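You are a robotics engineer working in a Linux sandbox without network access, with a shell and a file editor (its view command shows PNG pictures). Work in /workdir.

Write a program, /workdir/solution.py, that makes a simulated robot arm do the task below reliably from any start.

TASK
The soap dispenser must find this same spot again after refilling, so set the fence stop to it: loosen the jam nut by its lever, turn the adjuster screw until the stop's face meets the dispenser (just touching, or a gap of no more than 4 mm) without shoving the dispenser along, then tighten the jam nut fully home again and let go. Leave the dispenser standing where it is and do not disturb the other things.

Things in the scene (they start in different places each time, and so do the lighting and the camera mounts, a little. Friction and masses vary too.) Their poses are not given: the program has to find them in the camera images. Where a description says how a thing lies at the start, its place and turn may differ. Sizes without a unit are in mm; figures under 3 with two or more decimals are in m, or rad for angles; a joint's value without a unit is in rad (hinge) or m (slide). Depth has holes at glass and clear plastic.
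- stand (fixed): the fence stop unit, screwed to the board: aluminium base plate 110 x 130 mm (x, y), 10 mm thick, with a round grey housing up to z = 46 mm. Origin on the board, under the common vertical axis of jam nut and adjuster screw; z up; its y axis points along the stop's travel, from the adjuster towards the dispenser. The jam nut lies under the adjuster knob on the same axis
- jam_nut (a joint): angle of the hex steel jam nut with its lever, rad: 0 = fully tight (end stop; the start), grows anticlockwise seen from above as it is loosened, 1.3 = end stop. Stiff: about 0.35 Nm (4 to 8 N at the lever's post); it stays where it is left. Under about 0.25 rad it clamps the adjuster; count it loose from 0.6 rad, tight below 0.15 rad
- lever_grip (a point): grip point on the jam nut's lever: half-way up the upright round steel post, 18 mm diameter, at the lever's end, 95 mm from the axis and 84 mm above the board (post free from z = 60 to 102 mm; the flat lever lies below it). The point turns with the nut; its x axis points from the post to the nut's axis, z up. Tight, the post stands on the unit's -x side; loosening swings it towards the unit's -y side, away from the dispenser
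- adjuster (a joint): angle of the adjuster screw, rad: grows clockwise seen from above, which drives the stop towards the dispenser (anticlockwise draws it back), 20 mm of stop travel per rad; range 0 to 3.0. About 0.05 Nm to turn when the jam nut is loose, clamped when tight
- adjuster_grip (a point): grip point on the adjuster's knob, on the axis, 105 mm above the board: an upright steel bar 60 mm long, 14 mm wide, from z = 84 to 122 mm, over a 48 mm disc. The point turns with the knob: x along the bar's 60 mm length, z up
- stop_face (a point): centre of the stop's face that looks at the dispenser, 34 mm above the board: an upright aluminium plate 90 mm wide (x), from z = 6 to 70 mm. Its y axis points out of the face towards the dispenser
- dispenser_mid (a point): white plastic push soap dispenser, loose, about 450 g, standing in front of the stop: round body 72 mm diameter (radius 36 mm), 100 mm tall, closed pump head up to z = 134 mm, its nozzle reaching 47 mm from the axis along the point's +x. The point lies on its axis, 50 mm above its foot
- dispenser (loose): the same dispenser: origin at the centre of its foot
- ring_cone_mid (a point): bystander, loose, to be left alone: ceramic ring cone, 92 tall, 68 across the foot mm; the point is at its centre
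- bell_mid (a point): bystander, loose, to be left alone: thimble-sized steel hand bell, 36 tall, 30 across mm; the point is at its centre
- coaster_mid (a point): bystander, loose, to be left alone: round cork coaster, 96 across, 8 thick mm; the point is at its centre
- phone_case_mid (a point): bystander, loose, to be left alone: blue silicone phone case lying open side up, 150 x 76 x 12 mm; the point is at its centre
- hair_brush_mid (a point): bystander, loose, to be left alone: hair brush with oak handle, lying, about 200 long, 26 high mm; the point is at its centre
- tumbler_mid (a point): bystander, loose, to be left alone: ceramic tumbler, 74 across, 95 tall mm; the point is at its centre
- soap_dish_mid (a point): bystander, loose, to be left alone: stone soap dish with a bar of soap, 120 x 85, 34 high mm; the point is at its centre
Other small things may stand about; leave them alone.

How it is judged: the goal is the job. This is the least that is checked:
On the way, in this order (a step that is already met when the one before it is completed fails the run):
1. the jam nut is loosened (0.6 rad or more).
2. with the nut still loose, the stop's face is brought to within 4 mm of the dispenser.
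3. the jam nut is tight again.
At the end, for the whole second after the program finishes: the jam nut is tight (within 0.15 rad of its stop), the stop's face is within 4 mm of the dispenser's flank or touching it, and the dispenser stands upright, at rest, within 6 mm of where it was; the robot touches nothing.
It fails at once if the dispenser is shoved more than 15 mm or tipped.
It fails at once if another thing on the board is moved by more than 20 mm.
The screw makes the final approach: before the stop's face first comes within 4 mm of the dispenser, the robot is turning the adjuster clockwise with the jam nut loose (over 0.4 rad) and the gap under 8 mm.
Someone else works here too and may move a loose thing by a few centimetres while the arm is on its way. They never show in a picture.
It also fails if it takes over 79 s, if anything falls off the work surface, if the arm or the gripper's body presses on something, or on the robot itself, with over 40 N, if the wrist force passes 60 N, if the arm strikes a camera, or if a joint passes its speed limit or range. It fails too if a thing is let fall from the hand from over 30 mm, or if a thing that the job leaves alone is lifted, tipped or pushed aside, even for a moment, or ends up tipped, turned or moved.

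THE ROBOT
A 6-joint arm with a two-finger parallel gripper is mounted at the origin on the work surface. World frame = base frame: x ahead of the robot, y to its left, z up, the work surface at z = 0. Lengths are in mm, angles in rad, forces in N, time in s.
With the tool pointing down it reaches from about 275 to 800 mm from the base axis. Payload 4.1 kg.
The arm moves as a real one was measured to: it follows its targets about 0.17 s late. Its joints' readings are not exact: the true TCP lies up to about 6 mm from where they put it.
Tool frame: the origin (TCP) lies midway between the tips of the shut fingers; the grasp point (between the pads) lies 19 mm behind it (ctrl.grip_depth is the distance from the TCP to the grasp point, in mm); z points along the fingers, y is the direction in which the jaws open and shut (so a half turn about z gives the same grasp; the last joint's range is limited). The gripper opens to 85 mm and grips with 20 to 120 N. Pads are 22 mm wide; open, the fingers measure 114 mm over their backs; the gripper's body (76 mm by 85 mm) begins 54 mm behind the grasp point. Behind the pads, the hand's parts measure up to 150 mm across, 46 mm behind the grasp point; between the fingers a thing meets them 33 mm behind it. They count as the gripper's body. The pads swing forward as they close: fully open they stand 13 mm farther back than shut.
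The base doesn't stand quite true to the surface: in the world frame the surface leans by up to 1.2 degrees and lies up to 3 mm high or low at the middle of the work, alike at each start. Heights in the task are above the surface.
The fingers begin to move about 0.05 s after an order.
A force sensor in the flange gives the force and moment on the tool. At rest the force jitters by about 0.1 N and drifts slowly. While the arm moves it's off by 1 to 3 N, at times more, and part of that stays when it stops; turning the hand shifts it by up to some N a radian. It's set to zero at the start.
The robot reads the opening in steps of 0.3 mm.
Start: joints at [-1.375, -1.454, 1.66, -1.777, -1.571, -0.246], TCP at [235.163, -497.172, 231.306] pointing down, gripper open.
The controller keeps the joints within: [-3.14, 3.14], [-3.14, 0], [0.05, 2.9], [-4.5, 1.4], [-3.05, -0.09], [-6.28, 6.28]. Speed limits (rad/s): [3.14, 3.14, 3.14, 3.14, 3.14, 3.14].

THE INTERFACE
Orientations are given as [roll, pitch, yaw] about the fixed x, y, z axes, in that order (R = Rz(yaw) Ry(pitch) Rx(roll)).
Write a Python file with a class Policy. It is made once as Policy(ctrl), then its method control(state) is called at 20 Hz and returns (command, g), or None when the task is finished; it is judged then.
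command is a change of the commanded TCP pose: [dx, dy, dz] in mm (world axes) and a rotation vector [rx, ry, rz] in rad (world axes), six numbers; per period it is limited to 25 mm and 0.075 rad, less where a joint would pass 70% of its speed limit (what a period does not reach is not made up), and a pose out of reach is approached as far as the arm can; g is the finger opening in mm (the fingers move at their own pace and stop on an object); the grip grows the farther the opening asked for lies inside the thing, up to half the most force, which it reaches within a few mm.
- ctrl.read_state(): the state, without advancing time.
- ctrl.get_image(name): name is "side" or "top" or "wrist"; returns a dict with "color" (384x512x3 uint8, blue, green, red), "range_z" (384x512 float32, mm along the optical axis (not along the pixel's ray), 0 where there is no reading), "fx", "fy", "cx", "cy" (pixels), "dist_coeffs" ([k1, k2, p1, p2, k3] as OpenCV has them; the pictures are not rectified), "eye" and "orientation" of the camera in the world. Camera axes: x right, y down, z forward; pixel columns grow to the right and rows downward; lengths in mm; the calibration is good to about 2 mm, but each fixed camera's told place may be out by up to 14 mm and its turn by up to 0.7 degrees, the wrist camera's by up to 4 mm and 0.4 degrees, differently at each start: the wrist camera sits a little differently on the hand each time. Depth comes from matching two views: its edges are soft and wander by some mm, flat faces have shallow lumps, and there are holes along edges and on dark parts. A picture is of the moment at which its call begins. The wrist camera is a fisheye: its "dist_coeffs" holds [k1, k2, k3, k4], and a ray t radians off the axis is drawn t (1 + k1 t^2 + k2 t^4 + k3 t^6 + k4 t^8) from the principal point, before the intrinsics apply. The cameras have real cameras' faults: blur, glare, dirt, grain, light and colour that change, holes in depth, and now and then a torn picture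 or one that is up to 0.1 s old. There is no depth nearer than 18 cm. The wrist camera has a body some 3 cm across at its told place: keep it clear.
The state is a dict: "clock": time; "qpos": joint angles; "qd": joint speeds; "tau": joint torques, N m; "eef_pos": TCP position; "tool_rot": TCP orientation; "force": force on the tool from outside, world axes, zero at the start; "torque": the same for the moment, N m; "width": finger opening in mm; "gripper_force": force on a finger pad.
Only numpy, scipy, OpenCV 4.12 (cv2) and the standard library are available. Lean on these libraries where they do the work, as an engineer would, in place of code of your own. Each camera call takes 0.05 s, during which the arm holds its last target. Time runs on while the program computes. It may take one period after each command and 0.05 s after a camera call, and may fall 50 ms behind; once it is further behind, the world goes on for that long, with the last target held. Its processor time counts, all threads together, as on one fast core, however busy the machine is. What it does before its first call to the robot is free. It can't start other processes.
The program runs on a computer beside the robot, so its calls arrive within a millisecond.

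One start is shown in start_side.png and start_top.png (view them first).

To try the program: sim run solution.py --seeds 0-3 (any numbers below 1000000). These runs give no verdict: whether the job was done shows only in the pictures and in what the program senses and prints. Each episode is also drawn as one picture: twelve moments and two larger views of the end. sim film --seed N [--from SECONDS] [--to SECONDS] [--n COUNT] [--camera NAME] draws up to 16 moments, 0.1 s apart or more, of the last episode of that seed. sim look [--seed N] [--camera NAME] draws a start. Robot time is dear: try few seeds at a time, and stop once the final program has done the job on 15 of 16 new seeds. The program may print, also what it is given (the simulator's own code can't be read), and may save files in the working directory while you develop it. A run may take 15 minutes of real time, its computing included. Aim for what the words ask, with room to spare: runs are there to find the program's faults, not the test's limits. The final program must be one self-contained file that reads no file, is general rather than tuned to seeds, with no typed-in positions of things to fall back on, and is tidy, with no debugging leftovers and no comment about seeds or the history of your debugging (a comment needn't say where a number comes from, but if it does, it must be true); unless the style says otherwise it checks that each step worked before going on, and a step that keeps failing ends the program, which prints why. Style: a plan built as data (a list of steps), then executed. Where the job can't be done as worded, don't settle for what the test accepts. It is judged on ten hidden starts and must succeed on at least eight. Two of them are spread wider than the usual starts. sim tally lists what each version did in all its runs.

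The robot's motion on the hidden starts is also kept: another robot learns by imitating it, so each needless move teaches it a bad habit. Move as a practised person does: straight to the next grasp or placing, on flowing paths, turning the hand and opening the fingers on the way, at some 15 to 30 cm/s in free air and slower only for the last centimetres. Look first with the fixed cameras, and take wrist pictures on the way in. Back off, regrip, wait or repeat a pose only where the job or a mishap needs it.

View /workdir/start_side.png

View /workdir/start_top.png

```bash
cd /workdir; ls -la; sim --help; sim run --help; sim look --help; nproc; python3 -V
```

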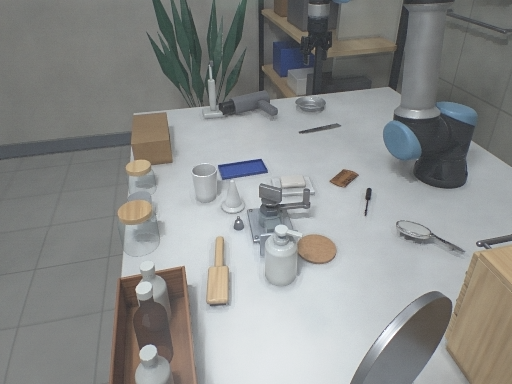

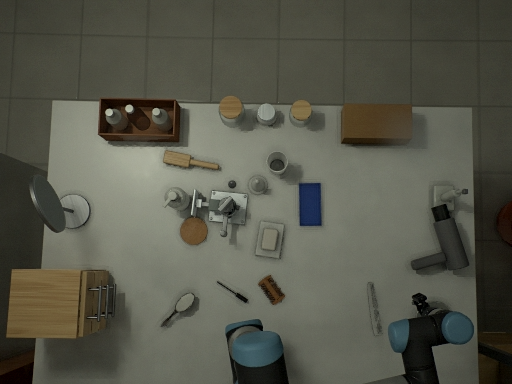

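```text
total 508
drwxr-xr-x  3 agent agent   4096 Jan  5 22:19 .
drwxr-xr-x 23 root  root    4096 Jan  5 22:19 ..
drwxr-xr-x  2 agent agent   4096 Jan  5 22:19 pics
-rw-r--r--  1 agent agent 256685 Jan  1  1970 start_side.png
-rw-r--r--  1 agent agent 246678 Jan  1  1970 start_top.png
usage: sim [-h] {run,look,film,tally} ...

positional arguments:
  {run,look,film,tally}

options:
  -h, --help            show this help message and exit
usage: sim run [-h] [--seeds SEEDS] [--film] program

positional arguments:
  program

options:
  -h, --help     show this help message and exit
  --seeds SEEDS
  --film
usage: sim look [-h] [--seed SEED] [--camera CAMERA]

options:
  -h, --help       show this help message and exit
  --seed SEED
  --camera CAMERA
4
Python 3.13.15
```

```bash
cd /workdir; mkdir -p data; cat > cap.py <<'E'
import pickle,glob,time,os
class Policy:
    def __init__(s,c): s.c=c
    def control(s,st):
        d={n:[s.c.get_image(n) for _ in range(2)] for n in('top','side','wrist')}
        d['st']=st
        print(st,s.c.grip_depth)
        for n in('top','side','wrist'): print(n,{k:v for k,v in d[n][0].items() if k not in('color','range_z')})
        f='data/cap_%d.pkl'%time.time_ns(); print(f)
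        pickle.dump(d,open(f,'wb'))
        return None
E
time sim run cap.py --seeds 0-3; ls pics data
```

```text
seed 0: ran (1.6 s)
  peaks (forces smoothed over 0.04 s; joint_speed as a share of its limit): {'wrist_N': 0.02, 'joint_speed': 0.0}
  printed:
    {'clock': 0.0, 'qpos': array([-1.375104, -1.4535  ,  1.660008, -1.777296, -1.5708  , -0.246108]), 'qd': array([ 5.58363683e-04, -7.55203547e-05, -5.70098231e-04, -3.12547952e-04,
           -2.39994338e-04, -6.38394002e-05]), 'tau': array([-2.89830671e-01, -2.79528532e+01, -2.26484998e+01, -2.53256772e+00,
           -1.82278519e-02,  8.58136914e-03]), 'eef_pos': array([ 235.15980996, -497.16907505,  231.30185795]), 'tool_rot': array([ 3.14159112e+00,  8.97079868e-06, -1.12899600e+00]), 'force': array([0., 0., 0.]), 'torque': array([-7.12216829e-05, -1.00211183e-03,  6.06187869e-04]), 'gripper_force': 0.0, 'width': 85.488} 18.700000000000003
    top {'fx': 529.7600000000001, 'fy': 529.7600000000001, 'cx': 269.65999999999997, 'cy': 205.58, 'dist_coeffs': array([0.0486, 0.    , 0.    , 0.    , 0.    ]), 'eye': array([ 359.05254197,  -58.40822859, 1821.77381821]), 'orientation': array([-3.00723089,  0.00509287, -1.58379697])}
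    side {'fx': 393.92, 'fy': 393.92, 'cx': 254.78000000000003, 'cy': 160.3, 'dist_coeffs': array([ 0.16, -0.22,  0.  ,  0.  ,  0.  ]), 'eye': array([782.87193863, 902.3433843 , 682.40918924]), 'orientation': array([-2.12514054, -0.01671556,  2.95532254])}
    wrist {'fx': 240.3232, 'fy': 240.4128, 'cx': 260.12080000000003, 'cy': 197.17680000000001, 'dist_coeffs': array([-0.02517,  0.00395, -0.00415,  0.00069]), 'eye': array([ 257.42336205, -572.16622005,  373.37091601]), 'orientation': array([ 2.83421731e+00, -5.68375897e-05, -2.69854191e+00])}
    data/cap_1799187609055206533.pkl
seed 1: ran (1.6 s)
  peaks (forces smoothed over 0.04 s; joint_speed as a share of its limit): {'wrist_N': 0.02, 'joint_speed': 0.0}
  printed:
    {'clock': 0.0, 'qpos': array([-1.375104, -1.4535  ,  1.659996, -1.777296, -1.5708  , -0.246096]), 'qd': array([ 3.56049011e-05,  2.92988128e-04, -4.58602795e-04, -2.93894643e-05,
            1.21468017e-03,  5.95762132e-04]), 'tau': array([-2.85107076e-01, -2.79814167e+01, -2.26377189e+01, -2.52933286e+00,
            5.84253461e-03,  2.01528839e-02]), 'eef_pos': array([ 235.16063544, -497.17323932,  231.307662  ]), 'tool_rot': array([ 3.14158820e+00, -2.66767054e-06, -1.12900800e+00]), 'force': array([0., 0., 0.]), 'torque': array([0.01161505, 0.00774292, 0.00437668]), 'gripper_force': 0.0, 'width': 85.488} 18.700000000000003
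    top {'fx': 529.7600000000001, 'fy': 529.7600000000001, 'cx': 269.65999999999997, 'cy': 205.58, 'dist_coeffs': array([0.0486, 0.    , 0.    , 0.    , 0.    ]), 'eye': array([ 331.53158386,  -44.88805518, 1836.32157926]), 'orientation': array([-3.00106948,  0.01531655, -1.59044621])}
    side {'fx': 393.92, 'fy': 393.92, 'cx': 254.78000000000003, 'cy': 160.3, 'dist_coeffs': array([ 0.16, -0.22,  0.  ,  0.  ,  0.  ]), 'eye': array([782.53462388, 915.76456566, 697.85315882]), 'orientation': array([-2.13020164,  0.02364559,  2.92529763])}
    wrist {'fx': 240.3232, 'fy': 240.4128, 'cx': 260.12080000000003, 'cy': 197.17680000000001, 'dist_coeffs': array([-0.02517,  0.00395, -0.00415,  0.00069]), 'eye': array([ 257.42540781, -572.16545005,  373.37012438]), 'orientation': array([ 2.83421731e+00, -5.68375897e-05, -2.69854191e+00])}
    data/cap_1799187608676045231.pkl
seed 2: ran (1.6 s)
  peaks (forces smoothed over 0.04 s; joint_speed as a share of its limit): {'wrist_N': 0.02, 'joint_speed': 0.0}
  printed:
    {'clock': 0.0, 'qpos': array([-1.375092, -1.4535  ,  1.659996, -1.777296, -1.5708  , -0.246096]), 'qd': array([-5.86650025e-05, -1.78990336e-04,  6.67653642e-04,  2.74821870e-04,
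            8.48386610e-04, -6.19694901e-04]), 'tau': array([-2.89752419e-01, -2.80006174e+01, -2.26493510e+01, -2.53300196e+00,
           -1.62513502e-02, -1.58222195e-02]), 'eef_pos': array([ 235.1666015 , -497.17041735,  231.307662  ]), 'tool_rot': array([ 3.14158820e+00, -2.66767054e-06, -1.12899600e+00]), 'force': array([0., 0., 0.]), 'torque': array([-0.0001783 ,  0.00168741,  0.00127247]), 'gripper_force': 0.0, 'width': 85.488} 18.700000000000003
    top {'fx': 529.7600000000001, 'fy': 529.7600000000001, 'cx': 269.65999999999997, 'cy': 205.58, 'dist_coeffs': array([0.0486, 0.    , 0.    , 0.    , 0.    ]), 'eye': array([ 349.85563753,  -31.82950009, 1850.7853725 ]), 'orientation': array([-2.99909628, -0.01119532, -1.55766669])}
    side {'fx': 393.92, 'fy': 393.92, 'cx': 254.78000000000003, 'cy': 160.3, 'dist_coeffs': array([ 0.16, -0.22,  0.  ,  0.  ,  0.  ]), 'eye': array([780.82991111, 924.50966986, 721.05495325]), 'orientation': array([-2.146965  ,  0.00737395,  2.96885327])}
    wrist {'fx': 240.3232, 'fy': 240.4128, 'cx': 260.12080000000003, 'cy': 197.17680000000001, 'dist_coeffs': array([-0.02517,  0.00395, -0.00415,  0.00069]), 'eye': array([ 257.42710774, -572.16446222,  373.36950799]), 'orientation': array([ 2.83421731e+00, -5.68375897e-05, -2.69854191e+00])}
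    data/cap_1799187608990869256.pkl
seed 3: ran (1.6 s)
  peaks (forces smoothed over 0.04 s; joint_speed as a share of its limit): {'wrist_N': 0.02, 'joint_speed': 0.0}
  printed:
    {'clock': 0.0, 'qpos': array([-1.375104, -1.4535  ,  1.659996, -1.777296, -1.5708  , -0.246096]), 'qd': array([-0.00018316,  0.00053743,  0.00026966,  0.0004253 ,  0.00024099,
           -0.00044217]), 'tau': array([-3.07983572e-01, -2.80328766e+01, -2.26542583e+01, -2.50856423e+00,
           -5.97246409e-03, -3.25533332e-03]), 'eef_pos': array([ 235.16063544, -497.17323932,  231.307662  ]), 'tool_rot': array([ 3.14158820e+00, -2.66767054e-06, -1.12900800e+00]), 'force': array([0., 0., 0.]), 'torque': array([-0.00914388,  0.00143218,  0.00697061]), 'gripper_force': 0.0, 'width': 85.488} 18.700000000000003
    top {'fx': 529.7600000000001, 'fy': 529.7600000000001, 'cx': 269.65999999999997, 'cy': 205.58, 'dist_coeffs': array([0.0486, 0.    , 0.    , 0.    , 0.    ]), 'eye': array([ 361.9608137 ,  -48.12592459, 1850.02741468]), 'orientation': array([-3.02353008,  0.0032647 , -1.54717924])}
    side {'fx': 393.92, 'fy': 393.92, 'cx': 254.78000000000003, 'cy': 160.3, 'dist_coeffs': array([ 0.16, -0.22,  0.  ,  0.  ,  0.  ]), 'eye': array([762.20293068, 933.84464716, 686.86345006]), 'orientation': array([-2.09202099,  0.00354526,  2.95371835])}
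    wrist {'fx': 240.3232, 'fy': 240.4128, 'cx': 260.12080000000003, 'cy': 197.17680000000001, 'dist_coeffs': array([-0.02517,  0.00395, -0.00415,  0.00069]), 'eye': array([ 257.4246477 , -572.16626408,  373.37036739]), 'orientation': array([ 2.83421731e+00, -5.68375897e-05, -2.69854191e+00])}
    data/cap_1799187608277199666.pkl
4 run
data:
cap_1799187608277199666.pkl
cap_1799187608676045231.pkl
cap_1799187608990869256.pkl
cap_1799187609055206533.pkl

pics:

real	0m6.993s
user	0m0.023s
sys	0m0.014s
```

```bash
cd /workdir; cat > runcap.sh <<'E'
#!/bin/bash
# usage: runcap.sh prog seeds prefix
sim run $1 --seeds $2 > last.log
awk -v p=$3 '/^seed/{s=$2; sub(":","",s)} /data\/cap_/{print "mv "$1" data/"p"_"s".pkl"}' last.log | sh
E
chmod +x runcap.sh
mv data/cap_1799187609055206533.pkl data/s_0.pkl; mv data/cap_1799187608676045231.pkl data/s_1.pkl; mv data/cap_1799187608990869256.pkl data/s_2.pkl; mv data/cap_1799187608277199666.pkl data/s_3.pkl
./runcap.sh cap.py 4-11 s
cat > lib.py <<'E'
import pickle,numpy as np,cv2
from scipy.spatial.transform import Rotation as Rot
def load(n): return pickle.load(open(f'data/{n}.pkl','rb'))
def K(im): return np.array([[im['fx'],0,im['cx']],[0,im['fy'],im['cy']],[0,0,1]])
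def Rm(im): return Rot.from_euler('xyz',im['orientation']).as_matrix()
def cloud(im):
    u,v=np.meshgrid(np.arange(512.),np.arange(384.)); p=np.stack([u,v],-1).reshape(-1,1,2)
    d=np.array(im['dist_coeffs'])
    n=(cv2.fisheye.undistortPoints(p,K(im),d) if len(d)==4 else cv2.undistortPoints(p,K(im),d)).reshape(384,512,2)
    z=im['range_z']; P=np.dstack([n*z[...,None],z])@Rm(im).T+im['eye']; P[z==0]=np.nan; return P
def proj(im,P):
    P=np.asarray(P,float); c=(P-im['eye'])@Rm(im); x=c[...,:2]/c[...,2:]; d=im['dist_coeffs']; r=np.linalg.norm(x,axis=-1,keepdims=True)+1e-9
    if len(d)==4:
        t=np.arctan(r); x=x/r*t*(1+d[0]*t**2+d[1]*t**4+d[2]*t**6+d[3]*t**8)
    else: x=x*(1+d[0]*r**2+d[1]*r**4+d[4]*r**6)
    return x*[im['fx'],im['fy']]+[im['cx'],im['cy']]
def hcol(z,lo=-20,hi=150):
    c=cv2.applyColorMap(np.clip(np.nan_to_num(z-lo)/(hi-lo)*255,0,255).astype(np.uint8),cv2.COLORMAP_TURBO); c[np.isnan(z)]=0; return c
E
cat > v1.py <<'E'
from lib import *
for cam in('top','side'):
  rows=[]
  for s in range(12):
    im=load(f's_{s}')[cam][0]; P=cloud(im)
    u,v=proj(im,[540,30,40]).astype(int); w,h=(80,60) if cam=='top' else (120,90)
    sl=np.s_[v-h:v+h,u-w:u+w]
    rows.append(np.hstack([cv2.resize(a[sl],(320,240),interpolation=cv2.INTER_CUBIC) for a in(im['color'],hcol(P[...,2]))]))
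  cv2.imwrite(f'{cam}.png',np.vstack([np.hstack(rows[i:i+3]) for i in range(0,12,3)]))
E
python3 v1.py
```

View /workdir/top.png

View /workdir/side.png

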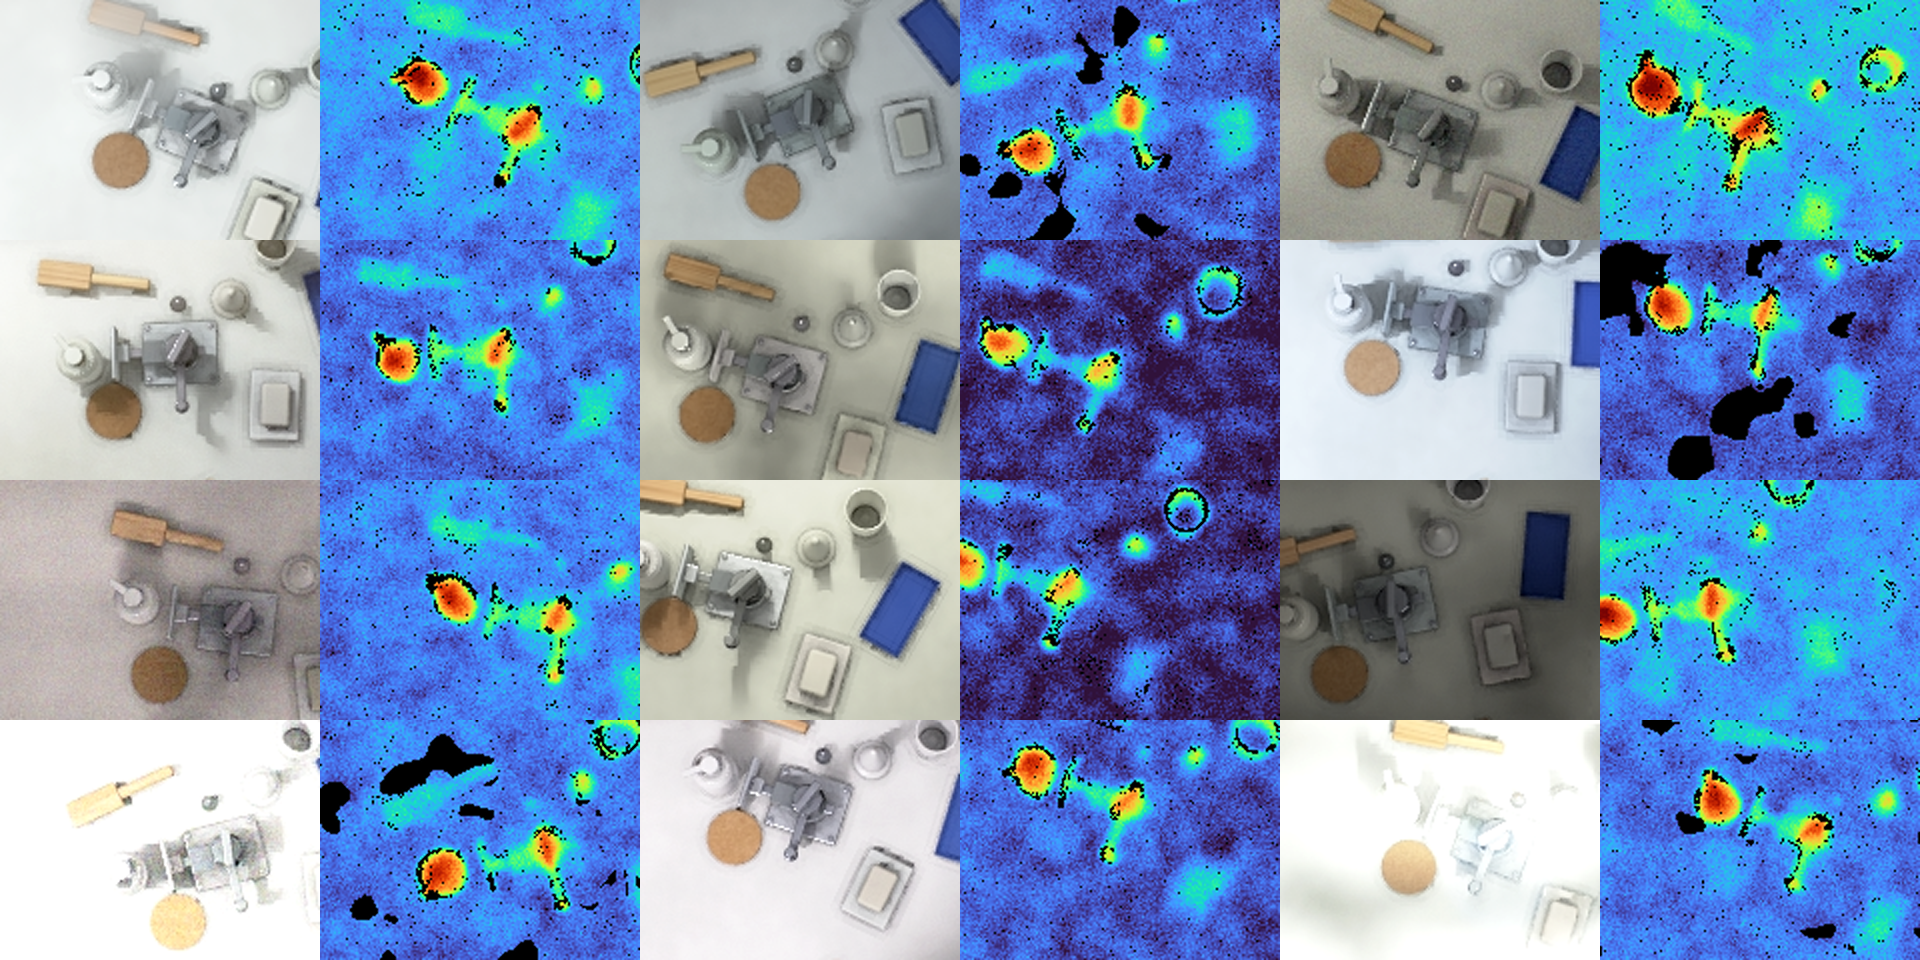

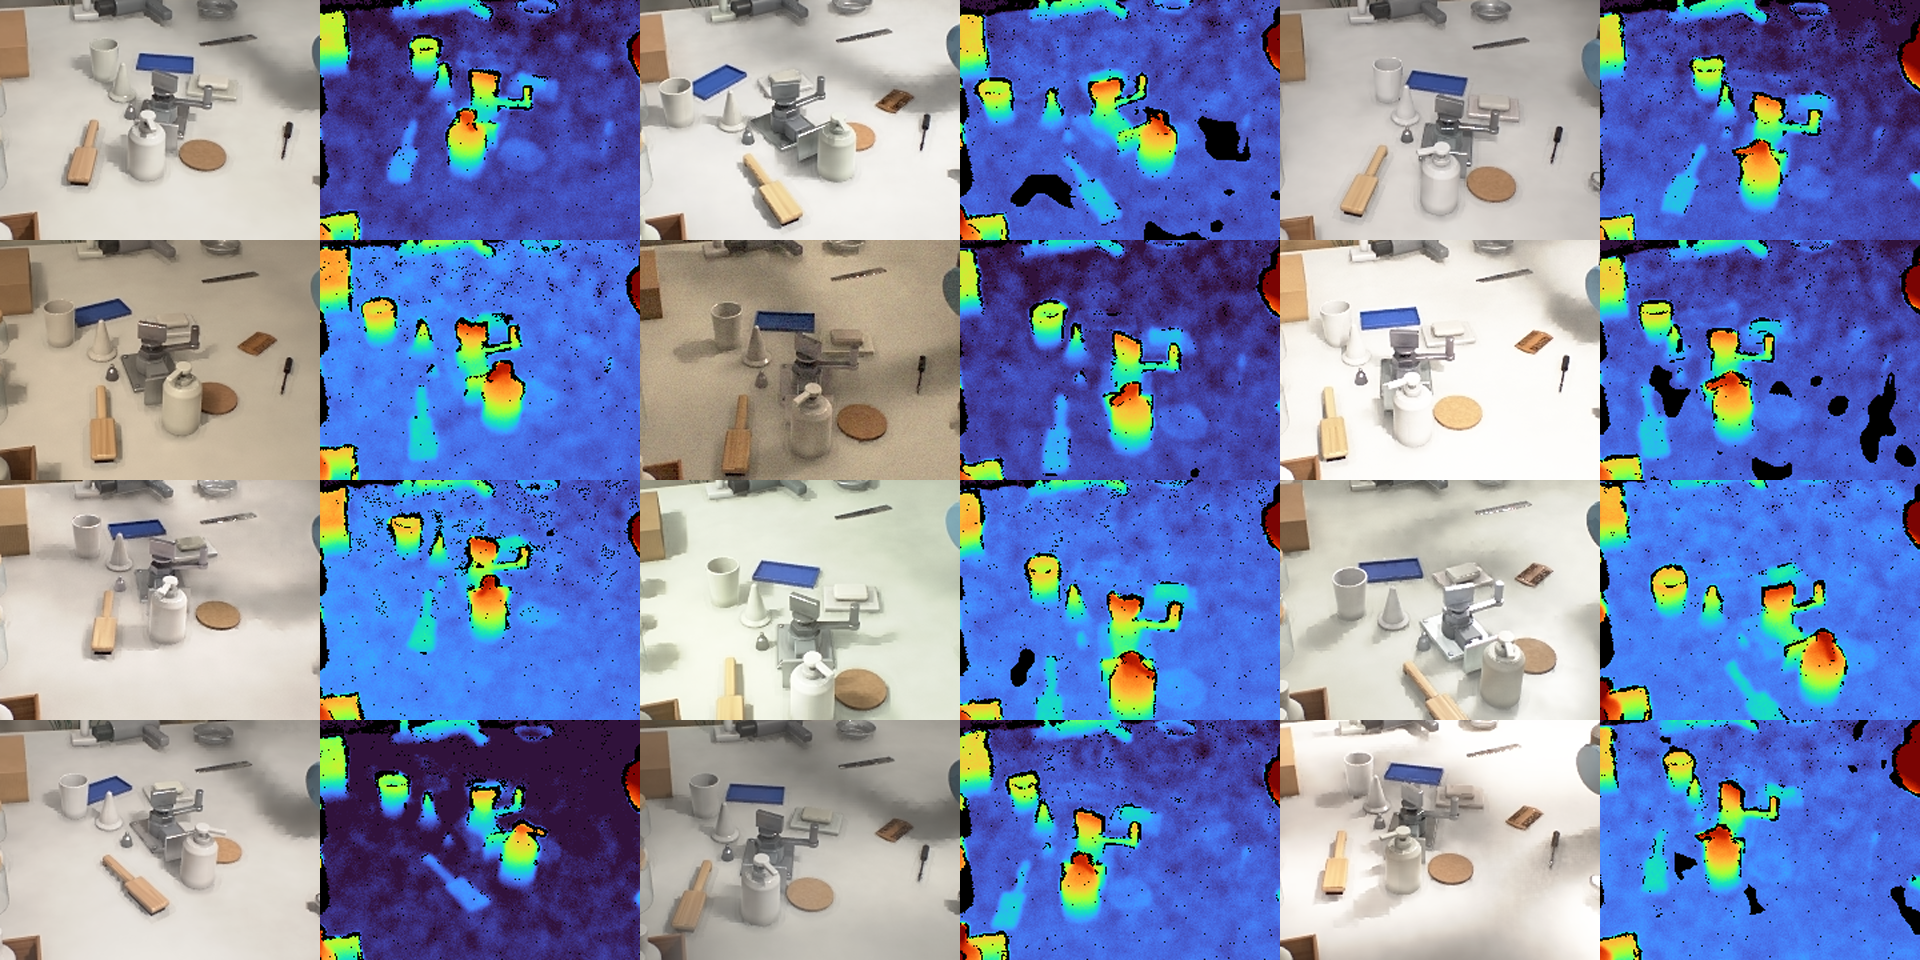

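```bash
cd /workdir; cat > coarse.py <<'E'
from lib import *
from scipy import ndimage as ndi
def level(P):
    p=P[np.isfinite(P[...,2])]; r=np.hypot(p[:,0],p[:,1]); p=p[(r>200)&(r<900)&(p[:,0]>0)]
    q=p[abs(p[:,2])<45][::5]; A=np.c_[q[:,:2],np.ones(len(q))]; c=np.array([0,0,np.median(q[:,2])])
    for tol in(20,12,8,8):
        k=abs(q[:,2]-A@c)<tol; c=np.linalg.lstsq(A[k],q[k,2],rcond=None)[0]
    p[:,2]-=p[:,:2]@c[:2]+c[2]; return p
def hmap(p):
    p=p[p[:,2]<300]; H=np.full((180,360),-99.); i=(p[:,0]/5).astype(int); j=(p[:,1]/5+180).astype(int)
    np.maximum.at(H,(i,j),p[:,2]); return H
T=[(0,0,115),(8,0,110),(-8,0,110),(0,8,105),(0,-8,105)]+[(-x,0,60) for x in(45,55,65,75)]+[(-95,0,90)]*2+[(0,y,38) for y in(45,55,65)]+[(x,y,8) for x,y in((-50,45),(-50,-45),(50,45),(50,-45),(0,-60),(55,0),(-90,35),(-90,-35),(-125,0))]
T=np.array(T,float)
def find(im):
    H=hmap(level(cloud(im))); c=np.argwhere((H>90)&(H<145)); best=[]
    for a in np.arange(-np.pi,np.pi,0.1):
        o=np.rint(T[:,:2]@np.array([[np.cos(a),np.sin(a)],[-np.sin(a),np.cos(a)]])/5).astype(int)
        h=H[np.clip(c[:,:1]+o[:,0],0,179),np.clip(c[:,1:]+o[:,1],0,359)]
        e=np.where(h<-90,22,np.minimum(abs(h-T[:,2]),40)).mean(1); k=e.argmin(); best.append((e[k],c[k,0]*5+2.5,c[k,1]*5-897.5,a))
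    return np.array(sorted(best))
if __name__=='__main__':
  np.set_printoptions(precision=2,suppress=True)
  for s in range(12):
    d=load(f's_{s}')
    o=[]
    for cam in('top','side'):
        b=find(d[cam][0]); far=b[np.hypot(*(b[:,1:3]-b[0,1:3]).T)>50]; o+=[b[0],far[0,0].round(1) if len(far) else None]
    print(s,*o)
  st=d['st']; R=Rot.from_euler('xyz',st['tool_rot']).as_matrix(); im=d['wrist'][0]; print(R.T@(im['eye']-st['eef_pos']),R.T@Rm(im))
E
python3 coarse.py
```

```text
0 [  5.65 532.5  -47.5   -0.44] 14.7 [  9.83 517.5  -37.5   -0.44] 13.8
1 [  6.58 557.5   12.5    0.26] 12.0 [ 10.12 552.5   -7.5    0.46] 13.6
2 [  6.73 527.5   47.5   -0.34] 12.4 [  8.35 522.5   47.5   -0.44] 13.6
3 [  7.7  567.5   -2.5    0.06] 11.9 [  8.41 557.5   22.5    0.16] 12.9
4 [  7.68 517.5   67.5   -0.24] 13.2 [  7.79 527.5   42.5   -0.34] 13.5
5 [  5.79 617.5   22.5   -0.14] 11.2 [ 10.01 612.5   12.5   -0.24] 13.8
6 [   5.86  512.5  -102.5    -0.04] 12.7 [ 10.11 512.5  -72.5   -0.04] 14.5
7 [  5.49 557.5  117.5   -0.34] 12.3 [  6.9  567.5  137.5   -0.14] 12.9
8 [  6.18 532.5  107.5    0.26] 11.8 [  8.9  522.5  107.5    0.26] 13.8
9 [  7.65 527.5  -77.5    0.26] 13.7 [ 10.64 502.5  -77.5    0.26] 12.4
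10 [  7.11 607.5   22.5   -0.24] 10.6 [  8.63 607.5   27.5   -0.34] 14.0
11 [  6.42 552.5  -57.5   -0.34] 12.5 [  9.59 587.5  -67.5   -0.24] 13.5
[  77.31   11.94 -142.06] [[ 0.   -0.95 -0.3 ]
 [ 1.    0.    0.  ]
 [-0.   -0.3   0.95]]
```

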